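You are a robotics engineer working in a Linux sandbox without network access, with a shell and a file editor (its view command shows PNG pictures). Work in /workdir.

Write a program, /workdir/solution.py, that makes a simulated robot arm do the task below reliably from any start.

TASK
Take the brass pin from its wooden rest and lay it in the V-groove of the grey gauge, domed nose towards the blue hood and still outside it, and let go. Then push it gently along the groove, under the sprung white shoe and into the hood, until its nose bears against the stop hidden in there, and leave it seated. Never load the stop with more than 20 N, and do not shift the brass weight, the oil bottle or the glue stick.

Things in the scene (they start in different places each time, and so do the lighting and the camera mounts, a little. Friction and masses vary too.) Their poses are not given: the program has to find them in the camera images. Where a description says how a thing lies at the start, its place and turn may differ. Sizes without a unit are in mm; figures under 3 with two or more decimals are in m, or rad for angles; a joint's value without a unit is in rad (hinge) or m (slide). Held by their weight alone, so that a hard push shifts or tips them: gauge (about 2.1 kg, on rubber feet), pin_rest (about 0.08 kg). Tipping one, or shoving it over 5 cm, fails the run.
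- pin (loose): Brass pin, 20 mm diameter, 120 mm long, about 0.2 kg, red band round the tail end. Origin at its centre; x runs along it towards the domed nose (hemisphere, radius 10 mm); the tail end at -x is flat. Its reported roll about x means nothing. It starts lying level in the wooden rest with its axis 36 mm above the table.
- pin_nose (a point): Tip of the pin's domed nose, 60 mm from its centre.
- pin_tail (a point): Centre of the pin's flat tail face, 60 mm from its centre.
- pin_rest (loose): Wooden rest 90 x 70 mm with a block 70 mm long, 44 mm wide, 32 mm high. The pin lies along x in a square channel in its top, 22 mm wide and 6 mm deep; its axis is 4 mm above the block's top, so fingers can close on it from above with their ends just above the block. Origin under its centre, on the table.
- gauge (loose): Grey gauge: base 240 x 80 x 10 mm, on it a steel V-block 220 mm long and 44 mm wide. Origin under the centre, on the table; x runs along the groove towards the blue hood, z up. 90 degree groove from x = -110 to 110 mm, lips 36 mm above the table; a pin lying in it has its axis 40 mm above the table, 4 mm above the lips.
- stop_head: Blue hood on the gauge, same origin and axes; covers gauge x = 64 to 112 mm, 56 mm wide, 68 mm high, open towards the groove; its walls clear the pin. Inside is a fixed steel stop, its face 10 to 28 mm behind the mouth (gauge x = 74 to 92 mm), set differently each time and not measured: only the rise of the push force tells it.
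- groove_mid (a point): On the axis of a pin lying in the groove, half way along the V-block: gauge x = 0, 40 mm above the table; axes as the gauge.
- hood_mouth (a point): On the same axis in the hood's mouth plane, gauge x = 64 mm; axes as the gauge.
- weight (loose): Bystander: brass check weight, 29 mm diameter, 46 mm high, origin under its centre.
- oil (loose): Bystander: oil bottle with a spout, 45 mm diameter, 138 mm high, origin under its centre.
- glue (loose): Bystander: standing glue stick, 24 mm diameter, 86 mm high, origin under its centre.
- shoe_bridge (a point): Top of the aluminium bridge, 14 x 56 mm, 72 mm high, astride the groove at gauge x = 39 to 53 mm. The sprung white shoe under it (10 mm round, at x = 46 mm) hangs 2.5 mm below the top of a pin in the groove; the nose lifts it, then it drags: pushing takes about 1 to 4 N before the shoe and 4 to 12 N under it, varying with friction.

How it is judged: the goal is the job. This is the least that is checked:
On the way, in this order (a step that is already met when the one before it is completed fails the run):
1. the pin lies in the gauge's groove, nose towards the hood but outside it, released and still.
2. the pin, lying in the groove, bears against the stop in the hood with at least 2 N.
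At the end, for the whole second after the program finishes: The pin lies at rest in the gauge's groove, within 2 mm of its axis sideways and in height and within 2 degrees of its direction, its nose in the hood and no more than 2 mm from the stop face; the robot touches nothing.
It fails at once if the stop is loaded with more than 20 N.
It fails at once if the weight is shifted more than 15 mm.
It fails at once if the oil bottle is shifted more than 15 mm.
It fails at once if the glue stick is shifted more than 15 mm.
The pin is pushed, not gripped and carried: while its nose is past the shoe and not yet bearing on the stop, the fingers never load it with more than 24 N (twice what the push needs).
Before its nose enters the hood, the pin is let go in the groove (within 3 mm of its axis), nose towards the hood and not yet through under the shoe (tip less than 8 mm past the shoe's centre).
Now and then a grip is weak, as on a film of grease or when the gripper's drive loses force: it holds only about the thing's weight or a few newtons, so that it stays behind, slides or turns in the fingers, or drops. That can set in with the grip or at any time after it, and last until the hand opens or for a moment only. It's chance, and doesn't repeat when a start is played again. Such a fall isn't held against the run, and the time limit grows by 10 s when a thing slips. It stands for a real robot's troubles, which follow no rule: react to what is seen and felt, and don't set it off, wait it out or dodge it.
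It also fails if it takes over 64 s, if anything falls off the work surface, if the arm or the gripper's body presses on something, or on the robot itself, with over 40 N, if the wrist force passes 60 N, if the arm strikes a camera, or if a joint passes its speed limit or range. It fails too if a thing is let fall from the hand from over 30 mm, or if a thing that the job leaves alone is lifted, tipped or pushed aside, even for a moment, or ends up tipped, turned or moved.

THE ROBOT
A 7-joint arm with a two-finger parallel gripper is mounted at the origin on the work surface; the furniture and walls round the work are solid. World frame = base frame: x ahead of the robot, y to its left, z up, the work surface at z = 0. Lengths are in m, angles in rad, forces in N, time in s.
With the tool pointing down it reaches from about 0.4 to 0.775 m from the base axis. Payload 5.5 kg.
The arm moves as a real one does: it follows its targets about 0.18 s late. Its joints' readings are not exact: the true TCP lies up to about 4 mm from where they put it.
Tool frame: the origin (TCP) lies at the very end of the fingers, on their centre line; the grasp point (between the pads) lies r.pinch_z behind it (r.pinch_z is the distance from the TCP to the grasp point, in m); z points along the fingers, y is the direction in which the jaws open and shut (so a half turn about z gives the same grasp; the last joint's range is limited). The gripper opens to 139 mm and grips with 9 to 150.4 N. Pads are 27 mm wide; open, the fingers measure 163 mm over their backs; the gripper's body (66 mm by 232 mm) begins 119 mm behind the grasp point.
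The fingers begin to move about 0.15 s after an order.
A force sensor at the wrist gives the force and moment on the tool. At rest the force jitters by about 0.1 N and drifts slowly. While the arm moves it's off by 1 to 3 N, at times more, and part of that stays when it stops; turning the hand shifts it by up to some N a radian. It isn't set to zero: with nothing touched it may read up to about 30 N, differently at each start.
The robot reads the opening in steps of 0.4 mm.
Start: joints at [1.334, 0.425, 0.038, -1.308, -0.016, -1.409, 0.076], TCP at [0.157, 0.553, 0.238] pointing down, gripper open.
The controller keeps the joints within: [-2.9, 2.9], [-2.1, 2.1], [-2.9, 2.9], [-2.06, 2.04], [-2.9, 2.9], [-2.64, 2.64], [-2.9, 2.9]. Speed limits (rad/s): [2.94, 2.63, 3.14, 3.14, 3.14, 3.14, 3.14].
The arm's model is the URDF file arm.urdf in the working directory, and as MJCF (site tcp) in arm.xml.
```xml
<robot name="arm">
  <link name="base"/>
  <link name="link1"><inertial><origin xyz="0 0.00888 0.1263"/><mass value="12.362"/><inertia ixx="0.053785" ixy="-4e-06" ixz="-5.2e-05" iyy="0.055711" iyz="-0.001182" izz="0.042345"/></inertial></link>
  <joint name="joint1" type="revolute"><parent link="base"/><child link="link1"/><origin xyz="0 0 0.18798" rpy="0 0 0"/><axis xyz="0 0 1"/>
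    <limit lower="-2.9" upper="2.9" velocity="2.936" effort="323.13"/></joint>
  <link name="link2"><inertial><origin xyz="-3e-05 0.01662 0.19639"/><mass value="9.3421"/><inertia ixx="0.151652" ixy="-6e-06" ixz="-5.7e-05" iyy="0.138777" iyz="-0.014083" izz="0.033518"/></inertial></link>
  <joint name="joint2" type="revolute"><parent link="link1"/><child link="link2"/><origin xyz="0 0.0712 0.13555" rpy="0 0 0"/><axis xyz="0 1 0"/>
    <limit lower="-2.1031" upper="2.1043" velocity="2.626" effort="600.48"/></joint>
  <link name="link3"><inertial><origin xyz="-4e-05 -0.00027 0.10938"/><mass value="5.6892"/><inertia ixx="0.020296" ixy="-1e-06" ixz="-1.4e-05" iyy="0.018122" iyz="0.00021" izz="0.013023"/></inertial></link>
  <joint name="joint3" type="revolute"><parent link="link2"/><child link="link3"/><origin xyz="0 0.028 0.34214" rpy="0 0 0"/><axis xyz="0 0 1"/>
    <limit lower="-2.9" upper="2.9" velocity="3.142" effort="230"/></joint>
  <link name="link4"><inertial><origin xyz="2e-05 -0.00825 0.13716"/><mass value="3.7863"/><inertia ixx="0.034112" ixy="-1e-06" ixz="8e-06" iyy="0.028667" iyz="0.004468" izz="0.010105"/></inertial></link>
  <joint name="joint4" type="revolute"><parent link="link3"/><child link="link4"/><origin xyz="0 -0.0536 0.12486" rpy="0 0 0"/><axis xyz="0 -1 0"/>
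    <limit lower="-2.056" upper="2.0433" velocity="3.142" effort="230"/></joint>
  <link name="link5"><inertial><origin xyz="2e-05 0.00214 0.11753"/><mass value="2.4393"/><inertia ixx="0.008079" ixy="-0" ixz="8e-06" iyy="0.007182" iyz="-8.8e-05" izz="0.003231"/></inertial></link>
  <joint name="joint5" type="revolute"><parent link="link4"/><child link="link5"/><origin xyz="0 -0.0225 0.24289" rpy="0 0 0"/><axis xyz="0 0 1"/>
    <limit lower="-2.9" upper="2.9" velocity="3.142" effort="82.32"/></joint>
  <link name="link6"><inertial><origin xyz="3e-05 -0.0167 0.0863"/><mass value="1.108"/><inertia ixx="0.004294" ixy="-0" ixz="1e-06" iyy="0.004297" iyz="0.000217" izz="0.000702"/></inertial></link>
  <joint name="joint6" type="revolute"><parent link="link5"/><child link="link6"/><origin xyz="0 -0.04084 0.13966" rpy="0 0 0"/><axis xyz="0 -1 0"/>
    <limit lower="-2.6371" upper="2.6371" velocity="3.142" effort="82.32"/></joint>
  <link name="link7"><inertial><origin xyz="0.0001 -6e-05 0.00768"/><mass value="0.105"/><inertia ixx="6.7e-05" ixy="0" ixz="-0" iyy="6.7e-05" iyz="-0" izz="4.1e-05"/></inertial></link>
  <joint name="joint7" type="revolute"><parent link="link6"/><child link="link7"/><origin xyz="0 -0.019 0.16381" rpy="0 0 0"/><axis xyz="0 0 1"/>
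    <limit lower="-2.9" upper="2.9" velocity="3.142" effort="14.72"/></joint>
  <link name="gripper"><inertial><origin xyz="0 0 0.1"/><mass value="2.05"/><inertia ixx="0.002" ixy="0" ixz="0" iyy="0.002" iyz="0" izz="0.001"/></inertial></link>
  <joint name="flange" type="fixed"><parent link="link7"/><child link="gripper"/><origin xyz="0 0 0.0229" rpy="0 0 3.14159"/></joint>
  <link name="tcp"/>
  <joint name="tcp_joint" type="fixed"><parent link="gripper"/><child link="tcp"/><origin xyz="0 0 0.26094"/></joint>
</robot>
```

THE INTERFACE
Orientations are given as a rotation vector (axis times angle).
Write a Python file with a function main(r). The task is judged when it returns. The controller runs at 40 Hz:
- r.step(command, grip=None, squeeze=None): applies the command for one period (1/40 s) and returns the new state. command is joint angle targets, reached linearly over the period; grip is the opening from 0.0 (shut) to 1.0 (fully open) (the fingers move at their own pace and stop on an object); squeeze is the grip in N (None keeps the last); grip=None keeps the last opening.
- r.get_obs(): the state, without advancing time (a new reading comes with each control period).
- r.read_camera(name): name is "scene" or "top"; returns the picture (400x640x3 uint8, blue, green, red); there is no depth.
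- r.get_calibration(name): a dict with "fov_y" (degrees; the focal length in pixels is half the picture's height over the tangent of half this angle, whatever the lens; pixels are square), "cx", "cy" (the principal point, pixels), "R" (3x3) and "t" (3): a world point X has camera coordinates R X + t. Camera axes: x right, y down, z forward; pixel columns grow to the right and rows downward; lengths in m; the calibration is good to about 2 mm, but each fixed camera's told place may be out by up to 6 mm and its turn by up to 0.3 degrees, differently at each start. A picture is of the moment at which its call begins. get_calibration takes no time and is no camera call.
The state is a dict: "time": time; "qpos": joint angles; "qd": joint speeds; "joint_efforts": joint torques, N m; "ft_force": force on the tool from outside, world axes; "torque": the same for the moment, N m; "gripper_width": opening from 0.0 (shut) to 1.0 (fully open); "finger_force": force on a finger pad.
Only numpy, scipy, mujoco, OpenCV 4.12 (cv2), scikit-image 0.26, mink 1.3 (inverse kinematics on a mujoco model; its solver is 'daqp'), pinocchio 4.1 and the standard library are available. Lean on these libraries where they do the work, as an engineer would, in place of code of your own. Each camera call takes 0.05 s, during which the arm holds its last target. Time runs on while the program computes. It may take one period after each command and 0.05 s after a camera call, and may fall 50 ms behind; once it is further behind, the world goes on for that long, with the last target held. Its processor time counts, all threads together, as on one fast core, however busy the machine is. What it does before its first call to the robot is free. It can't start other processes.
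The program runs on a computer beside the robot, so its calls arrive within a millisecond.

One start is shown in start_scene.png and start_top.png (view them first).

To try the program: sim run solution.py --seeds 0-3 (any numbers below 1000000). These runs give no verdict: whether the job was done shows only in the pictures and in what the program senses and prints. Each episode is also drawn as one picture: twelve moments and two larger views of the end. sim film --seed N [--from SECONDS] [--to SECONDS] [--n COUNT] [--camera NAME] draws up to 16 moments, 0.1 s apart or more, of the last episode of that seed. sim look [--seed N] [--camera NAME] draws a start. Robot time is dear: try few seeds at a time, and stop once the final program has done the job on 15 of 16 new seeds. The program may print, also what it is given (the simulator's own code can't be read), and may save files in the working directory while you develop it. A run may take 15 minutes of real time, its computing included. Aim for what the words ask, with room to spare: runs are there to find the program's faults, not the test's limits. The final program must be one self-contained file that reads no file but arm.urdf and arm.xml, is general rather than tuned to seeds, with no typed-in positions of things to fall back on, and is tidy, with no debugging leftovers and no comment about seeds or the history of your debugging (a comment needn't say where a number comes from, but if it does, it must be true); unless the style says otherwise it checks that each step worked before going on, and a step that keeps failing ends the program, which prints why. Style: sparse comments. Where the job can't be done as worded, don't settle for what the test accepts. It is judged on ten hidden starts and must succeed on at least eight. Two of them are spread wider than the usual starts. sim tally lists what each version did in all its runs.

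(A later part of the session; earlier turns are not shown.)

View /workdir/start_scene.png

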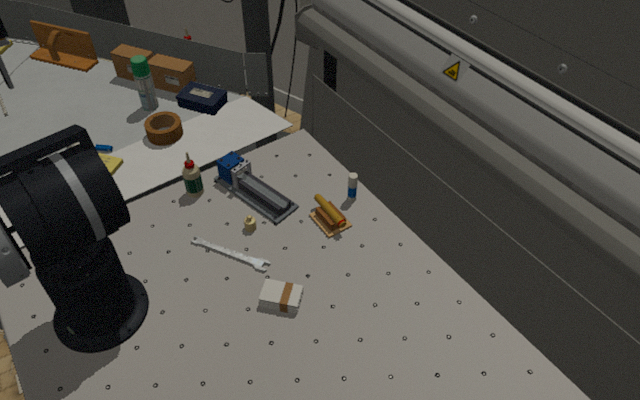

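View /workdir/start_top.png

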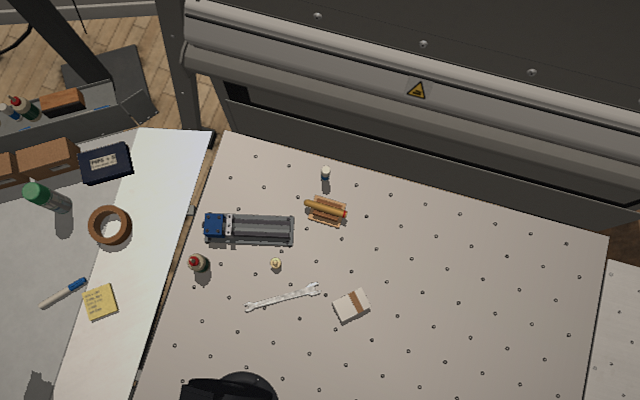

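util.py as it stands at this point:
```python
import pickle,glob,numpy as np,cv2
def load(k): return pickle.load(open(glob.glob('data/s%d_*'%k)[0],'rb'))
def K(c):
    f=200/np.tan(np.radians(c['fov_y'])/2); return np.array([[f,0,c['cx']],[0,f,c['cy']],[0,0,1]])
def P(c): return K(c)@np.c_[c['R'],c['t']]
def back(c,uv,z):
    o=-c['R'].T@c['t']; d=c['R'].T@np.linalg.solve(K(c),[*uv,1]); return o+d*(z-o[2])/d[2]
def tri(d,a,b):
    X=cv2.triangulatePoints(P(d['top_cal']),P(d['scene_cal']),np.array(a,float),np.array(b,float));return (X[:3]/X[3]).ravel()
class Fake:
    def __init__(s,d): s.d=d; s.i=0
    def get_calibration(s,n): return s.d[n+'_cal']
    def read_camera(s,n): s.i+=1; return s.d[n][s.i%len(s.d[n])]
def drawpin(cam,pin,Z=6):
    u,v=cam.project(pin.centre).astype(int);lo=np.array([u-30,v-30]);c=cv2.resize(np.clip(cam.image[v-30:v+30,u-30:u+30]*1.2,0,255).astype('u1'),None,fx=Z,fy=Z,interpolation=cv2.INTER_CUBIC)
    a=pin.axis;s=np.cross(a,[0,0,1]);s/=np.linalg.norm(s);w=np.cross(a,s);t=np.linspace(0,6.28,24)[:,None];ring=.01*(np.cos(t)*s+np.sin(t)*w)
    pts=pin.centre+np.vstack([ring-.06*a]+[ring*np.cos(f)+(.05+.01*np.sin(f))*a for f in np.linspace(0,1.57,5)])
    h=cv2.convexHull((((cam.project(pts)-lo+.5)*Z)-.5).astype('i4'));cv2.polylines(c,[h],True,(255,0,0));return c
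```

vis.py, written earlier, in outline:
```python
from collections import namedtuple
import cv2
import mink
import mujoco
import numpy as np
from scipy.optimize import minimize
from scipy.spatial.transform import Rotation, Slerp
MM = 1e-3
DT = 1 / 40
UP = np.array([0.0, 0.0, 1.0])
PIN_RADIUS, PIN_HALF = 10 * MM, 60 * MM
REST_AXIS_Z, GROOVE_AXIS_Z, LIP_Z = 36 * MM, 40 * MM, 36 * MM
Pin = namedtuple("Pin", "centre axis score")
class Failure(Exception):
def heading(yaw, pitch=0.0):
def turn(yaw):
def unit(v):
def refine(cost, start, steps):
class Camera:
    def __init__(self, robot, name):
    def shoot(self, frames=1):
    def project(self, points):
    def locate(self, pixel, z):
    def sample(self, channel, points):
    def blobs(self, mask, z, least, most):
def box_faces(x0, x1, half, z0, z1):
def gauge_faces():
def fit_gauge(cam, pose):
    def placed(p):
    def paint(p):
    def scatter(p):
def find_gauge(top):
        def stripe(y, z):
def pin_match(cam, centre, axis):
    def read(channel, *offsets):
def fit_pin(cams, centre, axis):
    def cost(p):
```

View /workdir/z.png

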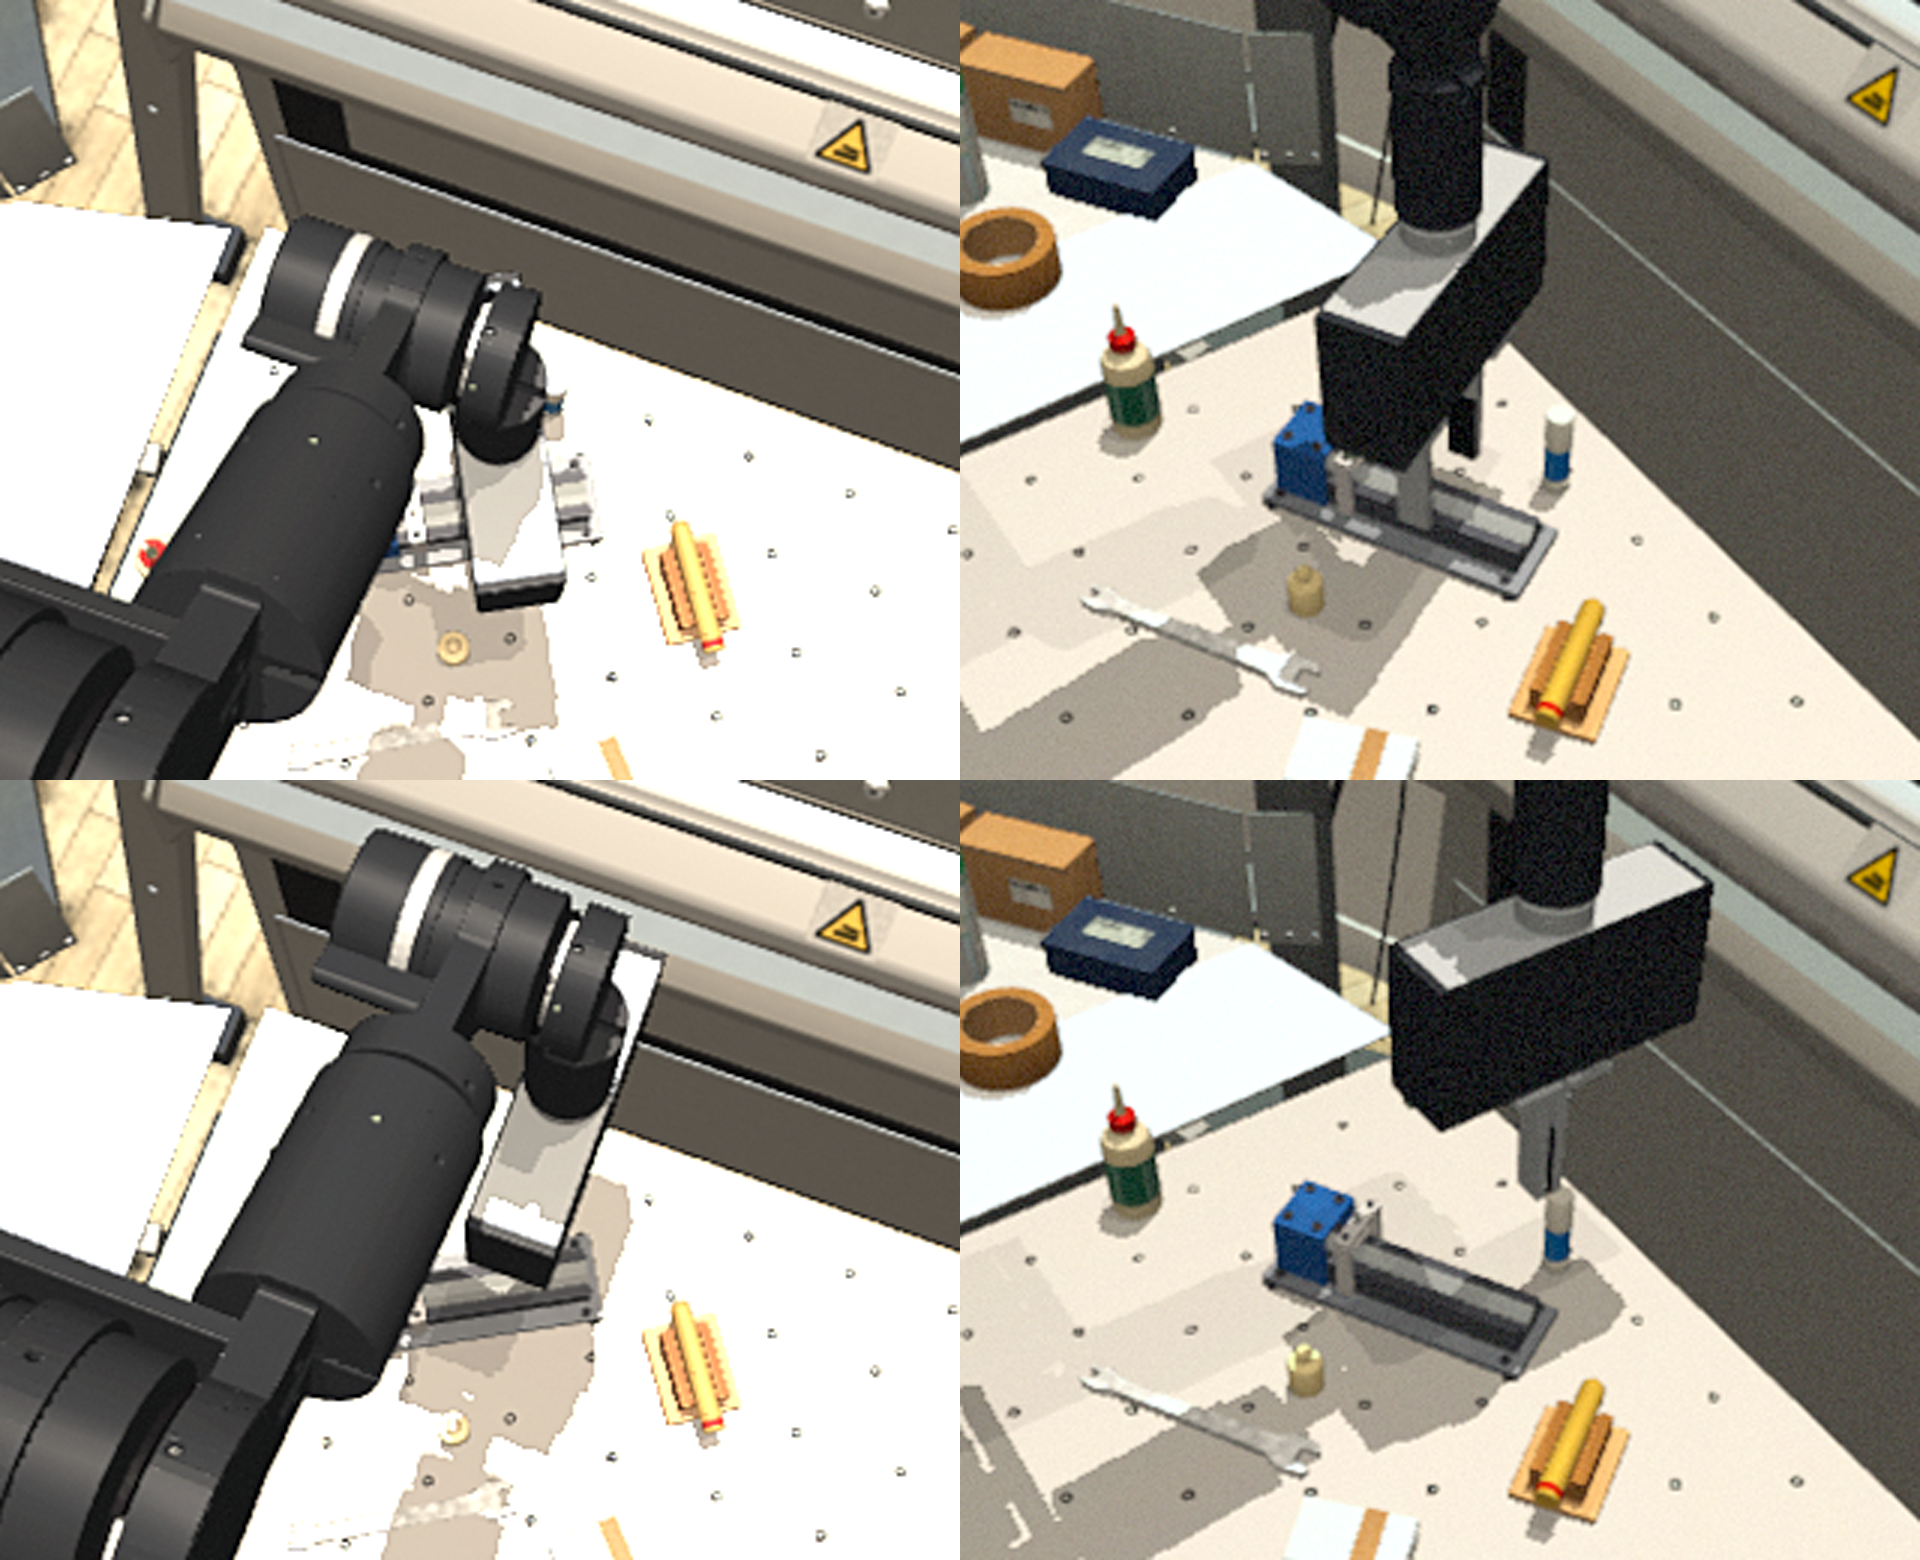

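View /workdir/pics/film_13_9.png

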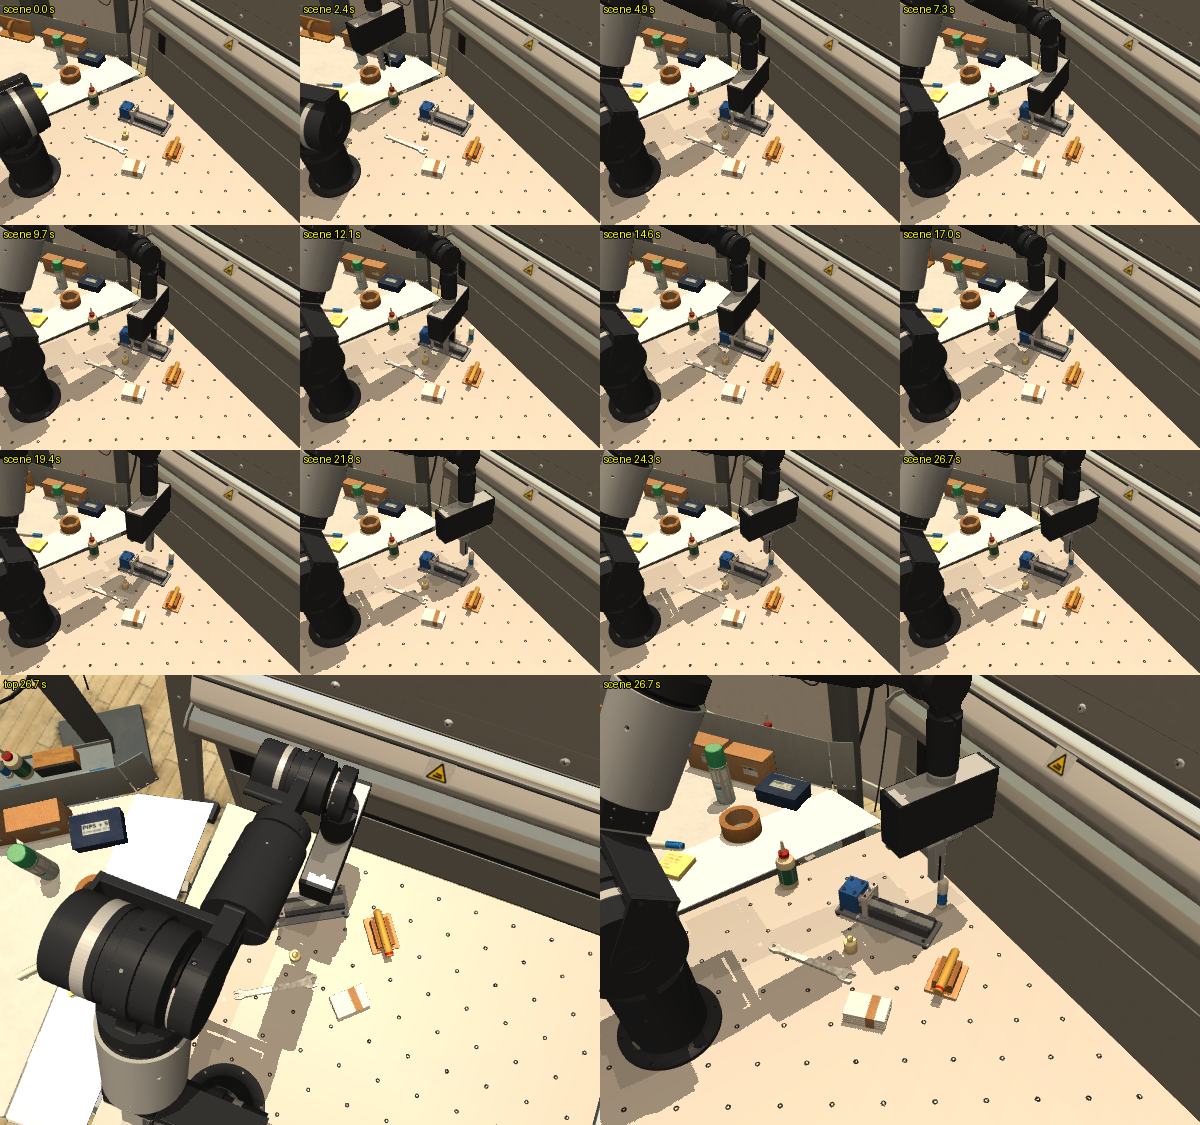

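```bash
cd /workdir; time sim look --seed 100 --camera top; ls pics; python -c "
import pickle,numpy as np
np.set_printoptions(suppress=True,precision=3)
L,G,p,ims=pickle.load(open('e1.pkl','rb'))
for tag in (1,3,4,5):
  i=np.flatnonzero(L[:,1]==tag);f=L[i[-6:],8:14].mean(0)-L[i[-40:-30],8:14].mean(0);F,T=f[:3],f[3:];print(tag,F,T,np.cross(F,T)/(F@F),F/np.linalg.norm(F), L[i[-40:-30],11:14].std(0))
"
```

```text
picture: /workdir/pics/look_2.png
film_13_9.png
look_2.png
part_0_11.png
1 [-3.428  4.243 20.923] [ 1.207  1.298 -0.077] [-0.059  0.053 -0.02 ] [-0.159  0.196  0.968] [0.004 0.003 0.004]
3 [-8.516 -0.182 10.424] [-0.028  2.576  0.114] [-0.148  0.004 -0.121] [-0.633 -0.014  0.774] [0.004 0.001 0.004]
4 [ 1.452 -6.347 -3.724] [-1.682 -0.373  0.045] [-0.03   0.11  -0.199] [ 0.194 -0.846 -0.497] [0.003 0.004 0.005]
5 [-12.42    5.841   1.901] [ 0.39   0.868 -0.106] [-0.012 -0.003 -0.068] [-0.896  0.422  0.137] [0.002 0.004 0.004]

real	0m1.941s
user	0m0.029s
sys	0m0.004s
```

```bash
cd /workdir; mkdir -p looks; for s in $(seq 100 179); do f=$(sim look --seed $s --camera top | awk '/picture/{print $2}'); mv $f looks/$s.png; done; python -c "
import cv2;print(cv2.imread('looks/100.png').shape)
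import numpy as np
ims=[cv2.imread('looks/%d.png'%s) for s in range(100,180)];h=ims[0].shape[0]/400
ims=[cv2.resize(i[int(110*h):int(280*h),int(170*h):int(450*h)],(245,149),interpolation=cv2.INTER_AREA) for i in ims]
cv2.imwrite('z.png',np.vstack([np.hstack(ims[i:i+8]) for i in range(0,80,8)]))"
```

View /workdir/z.png

```text
(400, 640, 3)
```

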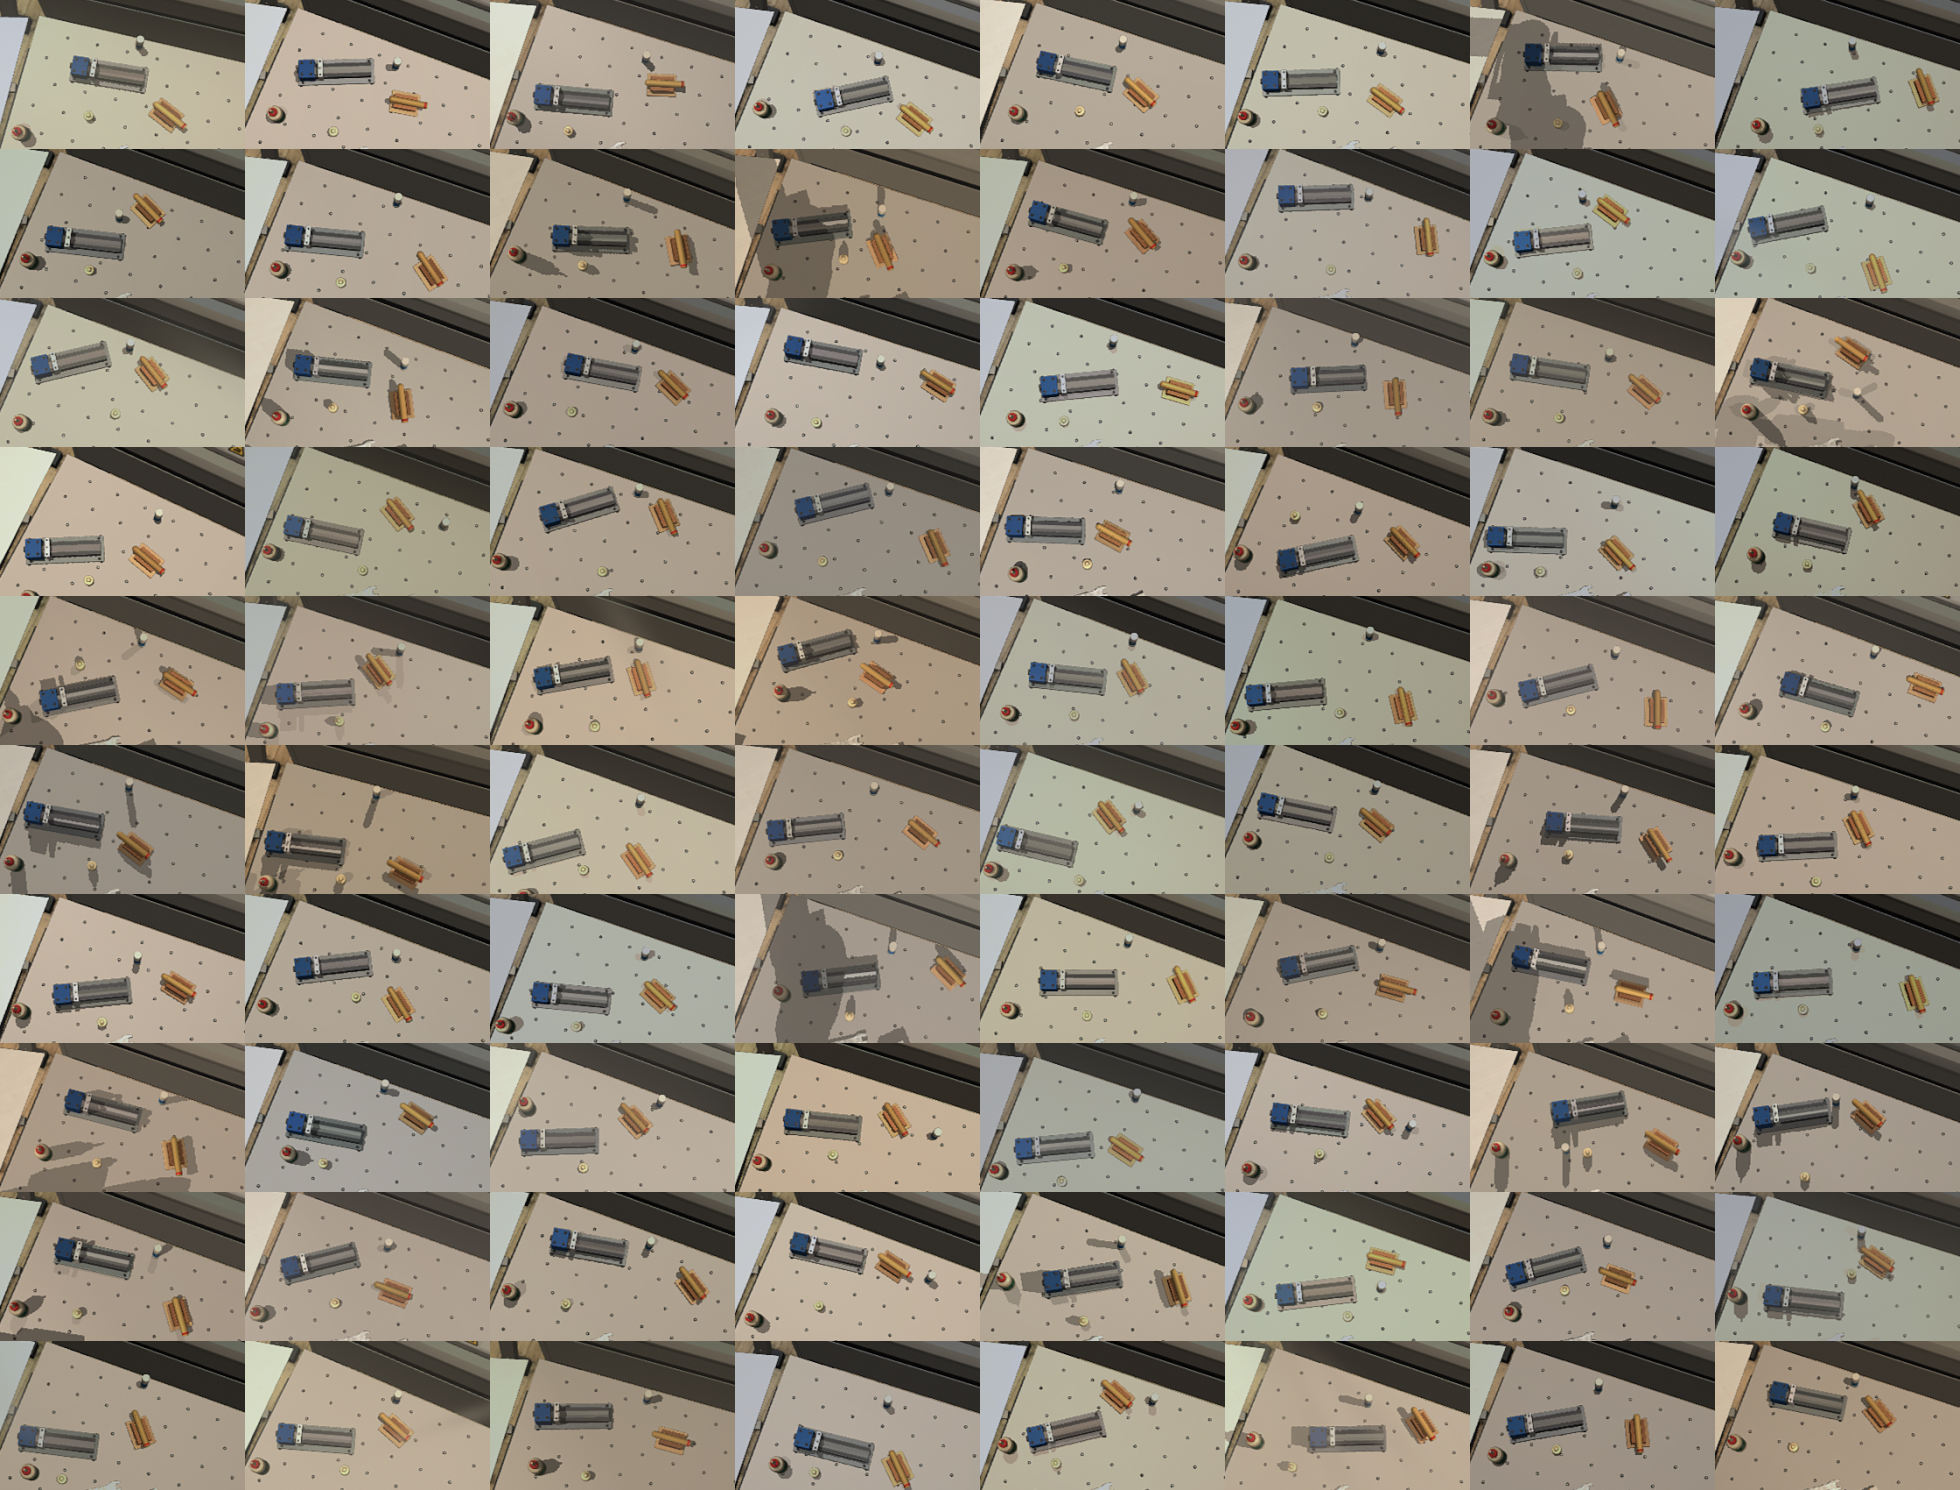

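```bash
cd /workdir; cat >> vis.py <<'E'


def find_edge(top, middle):
    """The table's far edge, behind which the dark machine stands: outward normal and distance."""
    def step(yaw, distance):
        normal, along = heading(yaw), heading(yaw + np.pi / 2)
        line = (normal * distance[:, None] + along * (along @ middle)[:, None])[:, None] \
            + along[:, None] * np.linspace(-0.45, 0.15, 25)[:, None]
        lit = [top.sample(top.light, line + d * MM * normal[:, None]) for d in (-30, -12, -3, 3, 12, 30)]
        return np.mean(sum(lit[:3]) - sum(lit[3:]), axis=1) / 3

    grid = np.meshgrid(np.arctan2(middle[1], middle[0]) + np.radians(np.arange(-40, 41, 2)),
                       np.linalg.norm(middle) + np.arange(0, 0.3, 0.006))
    yaw, distance = (a.ravel() for a in grid)
    i = step(yaw, distance).argmax()
    p, value = refine(lambda p: -step(p[:1], p[1:])[0], [yaw[i], distance[i]], [0.02, 5 * MM])
    if -value < 0.2:
        raise Failure("the table's far edge is not to be seen")
    return heading(p[0]), p[1]
E
cat > t3.py <<'E'
from util import *; from vis import *; import vis,time
d0=load(0);out=[]
def ext(ax,n): return .116*abs(np.cross(ax,UP)@n)+.033*abs(ax@n)
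for s in list(range(12))+list(range(100,180)):
  d=load(s) if s<100 else dict(top=[cv2.imread('looks/%d.png'%s)],top_cal=load(3)['top_cal'])
  c=Camera(Fake(d),'top');c.shoot()
  try: g=find_gauge(c)
  except Failure: print(s,'no gauge');continue
  a=fit_gauge(c,g);pin=find_pin([c]);ctr=c.locate(c.project(pin.centre),.036);ax=unit(c.locate(c.project(pin.centre+.01*pin.axis),.036)-ctr)
  n,e=find_edge(c,(ctr*[1,1,0]+np.r_[a[:2],0])/2)
  h=heading(a[2]);og=(np.r_[a[:2],0]-.04*h)@n+ext(h,n)-e;op=ctr@n+ext(ax,n)-e
  print(s,np.degrees(np.arctan2(n[1],n[0])).round(1),e.round(4),'over g %.0f p %.0f'%(og*1e3,op*1e3),'gyaw %.0f pyaw %.0f'%(np.degrees(a[2]),np.degrees(np.arctan2(ax[1],ax[0]))),((g-a)*[1e3,1e3,57]).round(1),round(pin.score,3))
E
python t3.py
```

```text
0 -20.2 0.7135 over g -6 p 27 gyaw 73 pyaw 45 [-0.4 -0.6  0.8] 0.167
1 -20.0 0.7031 over g -51 p -11 gyaw 105 pyaw 55 [-0.4 -0.5  0.5] 0.133
2 -20.0 0.715 over g 24 p -83 gyaw 76 pyaw 42 [ 0.7 -0.4  0.1] 0.146
3 -19.8 0.7122 over g -75 p -9 gyaw 93 pyaw 48 [ 0.6 -0.3  1. ] 0.151
4 -20.3 0.703 over g 1 p -79 gyaw 75 pyaw 60 [-0.5 -0.6  0.6] 0.169
5 -20.2 0.7081 over g 26 p -25 gyaw 82 pyaw 6 [-0.5 -0.7 -0.4] 0.192
6 -19.8 0.7123 over g -38 p -35 gyaw 86 pyaw 62 [1.2 0.9 0.1] 0.124
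7 -20.0 0.7126 over g -122 p 29 gyaw 81 pyaw 43 [ 2.6 -0.6 -0.7] 0.18
8 -20.1 0.7098 over g -118 p -21 gyaw 100 pyaw 11 [-0.  -0.1  0.2] 0.157
9 -20.3 0.7165 over g -62 p -94 gyaw 100 pyaw 16 [ 0.6 -0.   0.4] 0.154
10 -20.1 0.7087 over g 21 p -110 gyaw 78 pyaw 45 [ 0.2 -0.3  1.8] 0.14
11 -19.9 0.7018 over g 38 p 37 gyaw 74 pyaw 37 [ 1.1 -1.4  0.3] 0.159
100 -14.0 0.6823 over g -16 p -102 gyaw 80 pyaw 50 [ 0.2 -0.   2.4] 0.137
101 -22.0 0.6849 over g -16 p -44 gyaw 91 pyaw 79 [ 0.8 -0.2 -1. ] 0.157
102 -18.8 0.7156 over g -141 p -17 gyaw 84 pyaw 87 [1.7 0.8 0.1] 0.132
103 -20.7 0.6797 over g -50 p -69 gyaw 102 pyaw 51 [ 1.3 -0.2 -1.5] 0.174
104 -19.8 0.7162 over g -51 p -55 gyaw 77 pyaw 46 [ 1.6 -0.2  1. ] 0.169
105 -19.0 0.7143 over g -89 p -75 gyaw 91 pyaw 52 [ 0.3 -0.3  1.1] 0.173
106 -20.3 0.6802 over g 33 p -102 gyaw 89 pyaw 26 [ 1.8  0.1 -0.7] 0.159
107 -19.3 0.6944 over g -58 p 9 gyaw 98 pyaw 19 [-0.  -0.2 -0.1] 0.17
108 -21.7 0.7103 over g -117 p 39 gyaw 83 pyaw 45 [ 2.4 -0.2 -0.7] 0.149
109 -20.2 0.6837 over g -89 p -84 gyaw 84 pyaw 32 [ 1.1 -0.3  0.3] 0.149
110 -22.5 0.6837 over g -59 p -36 gyaw 87 pyaw 9 [ 1.4  0.2 -1.3] 0.157
111 -19.0 0.7839 over g -147 p -185 gyaw 96 pyaw 22 [-0.8  0.2  1.7] 0.152
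112 -19.6 0.6924 over g -45 p -12 gyaw 74 pyaw 38 [ 0.1 -0.8  0.5] 0.159
113 -22.6 0.7109 over g 25 p -18 gyaw 91 pyaw 5 [0.7 0.9 0.6] 0.153
114 -21.1 0.7039 over g -100 p 33 gyaw 96 pyaw 52 [0.9 0.3 0.4] 0.168
115 -20.7 0.6955 over g -55 p -144 gyaw 100 pyaw 18 [ 2.2  0.8 -0.3] 0.129
116 -22.3 0.6825 over g -14 p 25 gyaw 103 pyaw 38 [-0.4  0.8  0.9] 0.111
117 -21.9 0.7103 over g -53 p -121 gyaw 83 pyaw 5 [ 0.1 -0.9  0.8] 0.154
118 -21.8 0.688 over g -10 p 18 gyaw 79 pyaw 45 [ 0.9 -0.9 -0.6] 0.166
119 -19.1 0.6877 over g 15 p 37 gyaw 79 pyaw 57 [ 1.1 -1.   1.5] 0.163
120 -20.7 0.7031 over g -70 p 1 gyaw 95 pyaw 73 [ 1.3 -0.3 -1.1] 0.156
121 -20.6 0.6845 over g -28 p -72 gyaw 92 pyaw 3 [ 0.4 -0.9 -2.1] 0.13
122 -19.5 0.7048 over g -59 p -25 gyaw 81 pyaw 48 [0.8 1.5 1.3] 0.123
123 -21.7 0.7123 over g -95 p 47 gyaw 77 pyaw 54 [ 0.9 -0.9 -1.1] 0.147
124 -26.6 0.6823 over g -146 p -81 gyaw 92 pyaw 48 [ 1.9 -0.4  0.2] 0.139
125 -21.5 0.7242 over g -125 p 5 gyaw 77 pyaw 38 [0.8 1.1 0.7] 0.122
126 -20.1 0.7075 over g -9 p 20 gyaw 106 pyaw 22 [ 1.   0.6 -0.4] 0.165
127 -20.7 0.7188 over g 6 p -56 gyaw 104 pyaw 21 [0.2 0.7 0.3] 0.129
128 -19.4 0.7154 over g -104 p -69 gyaw 87 pyaw 61 [ 1.  -0.5  0.7] 0.15
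129 -22.4 0.6865 over g -123 p -8 gyaw 101 pyaw 42 [0.5 0.9 0.6] 0.168
130 -19.7 0.7109 over g -139 p -108 gyaw 87 pyaw 43 [ 1.5 -0.1 -1.2] 0.175
131 -21.9 0.7155 over g -92 p 30 gyaw 75 pyaw 30 [ 0.6 -1.3  0.5] 0.189
132 -22.8 0.7052 over g -132 p -2 gyaw 101 pyaw 54 [-0.9 -0.2  1.2] 0.151
133 -19.6 0.6908 over g -117 p -6 gyaw 93 pyaw 36 [-0.3  0.8  1.1] 0.147
134 -20.0 0.6922 over g -49 p -34 gyaw 99 pyaw 16 [0.5 0.5 0.6] 0.115
135 -21.7 0.7131 over g -2 p -30 gyaw 105 pyaw 55 [ 0.3 -0.   1.1] 0.149
136 -22.3 0.7027 over g -73 p -18 gyaw 83 pyaw 29 [1.3 0.  0.7] 0.119
137 -19.6 0.7124 over g -150 p -120 gyaw 94 pyaw 11 [-0.3  0.1  1.5] 0.165
138 -21.2 0.6869 over g -72 p -104 gyaw 104 pyaw -1 [1.4 0.3 0.2] 0.123
139 -22.2 0.6821 over g -88 p 44 gyaw 73 pyaw 67 [ 1.4  0.1 -1. ] 0.142
140 -21.3 0.6994 over g -79 p -86 gyaw 79 pyaw 52 [-7.2  1.5 -2.7] 0.171
141 -16.4 0.6713 over g -124 p -119 gyaw 82 pyaw 61 [-7.7  0.7 -2.1] 0.15
142 -21.4 0.68 over g -150 p -98 gyaw 104 pyaw 35 [ 0.5  1.9 -0.3] 0.136
143 -20.1 0.7122 over g -98 p -10 gyaw 95 pyaw 49 [-0.2  0.8  0.5] 0.127
144 -19.9 0.6928 over g -154 p -7 gyaw 76 pyaw 36 [1.  1.5 2.1] 0.121
145 -22.4 0.7128 over g -63 p -11 gyaw 77 pyaw 50 [-0.1  0.   0.5] 0.16
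146 -19.5 0.6998 over g -42 p -42 gyaw 84 pyaw 33 [ 1.5 -0.2  1.7] 0.135
147 -19.8 0.6824 over g -106 p -27 gyaw 92 pyaw 23 [ 1.   0.5 -0.1] 0.161
148 -20.7 0.7149 over g -125 p -30 gyaw 94 pyaw 57 [ 0.3 -0.3  1.7] 0.167
149 -22.3 0.6921 over g -30 p -90 gyaw 96 pyaw 31 [ 2.   0.5 -0. ] 0.159
150 -20.2 0.6976 over g -136 p -54 gyaw 84 pyaw 46 [1.1 0.1 0.4] 0.179
151 -20.5 0.8092 over g -165 p -50 gyaw 96 pyaw 40 [ 0.3  0.8 -0.2] 0.148
152 -22.3 0.7046 over g -78 p 4 gyaw 89 pyaw 24 [ 1.   0.3 -1.1] 0.187
153 -21.5 0.6897 over g -11 p -16 gyaw 101 pyaw 74 [ 2.1  1.  -0.7] 0.128
154 -21.9 0.69 over g -39 p -39 gyaw 78 pyaw 75 [-6.4  0.3  2.2] 0.161
155 -22.6 0.7014 over g -100 p -31 gyaw 93 pyaw 17 [ 2.2  0.6 -0.5] 0.19
156 -20.8 0.6897 over g -7 p -107 gyaw 75 pyaw 7 [ 0.8 -0.3 -0.5] 0.171
157 -21.3 0.6904 over g -87 p 45 gyaw 78 pyaw 54 [-0.   0.1  1.6] 0.17
158 -21.9 0.683 over g -116 p 15 gyaw 91 pyaw 42 [0.9 1.8 1. ] 0.107
159 -19.0 0.6921 over g -59 p 5 gyaw 84 pyaw 31 [ 0.3 -0.5  0.5] 0.147
160 -19.9 0.6777 over g -119 p -69 gyaw 95 pyaw 57 [-0.4  1.1  3.4] 0.134
161 -19.2 0.6864 over g -42 p 27 gyaw 82 pyaw 40 [-0.4  0.2  1.5] 0.179
162 -21.6 0.6948 over g 24 p -17 gyaw 99 pyaw 56 [-8.1 -2.2 -1.1] 0.163
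163 -21.8 0.6836 over g -30 p 38 gyaw 98 pyaw 47 [-0.4 -0.3  0.2] 0.157
164 -21.6 0.6817 over g -3 p -115 gyaw 77 pyaw 13 [-1.8  0.1  1.1] 0.186
165 -21.3 0.7113 over g -55 p -82 gyaw 104 pyaw 69 [ 1.3  0.3 -0. ] 0.136
166 -21.8 0.7077 over g 11 p 3 gyaw 79 pyaw 36 [ 0.3 -0.4  0.8] 0.16
167 -21.9 0.6822 over g 11 p 39 gyaw 76 pyaw 54 [-1.  -0.6  2.1] 0.161
168 -22.5 0.7032 over g -67 p -28 gyaw 98 pyaw 15 [0.  0.5 0. ] 0.167
169 -21.2 0.7106 over g -127 p 25 gyaw 96 pyaw 75 [1.5 1.4 0.1] 0.147
170 -21.4 0.7146 over g -75 p -45 gyaw 105 pyaw 67 [ 0.9  0.4 -0.6] 0.153
171 -19.0 0.7121 over g -161 p 23 gyaw 82 pyaw 54 [0.4 1.3 1.5] 0.092
172 -21.2 0.7056 over g -163 p -68 gyaw 82 pyaw 19 [-1.8  1.9  1.8] 0.174
173 -24.7 0.6789 over g -116 p -2 gyaw 85 pyaw 48 [0.4 0.5 1.2] 0.107
174 -16.9 0.6748 over g -19 p -24 gyaw 90 pyaw 73 [ 2.7  2.2 -1.9] 0.137
175 -18.7 0.6852 over g -124 p -147 gyaw 75 pyaw 22 [ 0.2 -0.3  1. ] 0.158
176 -19.8 0.7126 over g -100 p 42 gyaw 103 pyaw 47 [ 1.5  0.  -0.8] 0.154
177 no gauge
178 -19.7 0.7014 over g -77 p -75 gyaw 99 pyaw 5 [1.3 0.1 1. ] 0.164
179 -19.5 0.7091 over g -10 p 16 gyaw 78 pyaw 39 [-1.1 -0.9  2.3] 0.149
```

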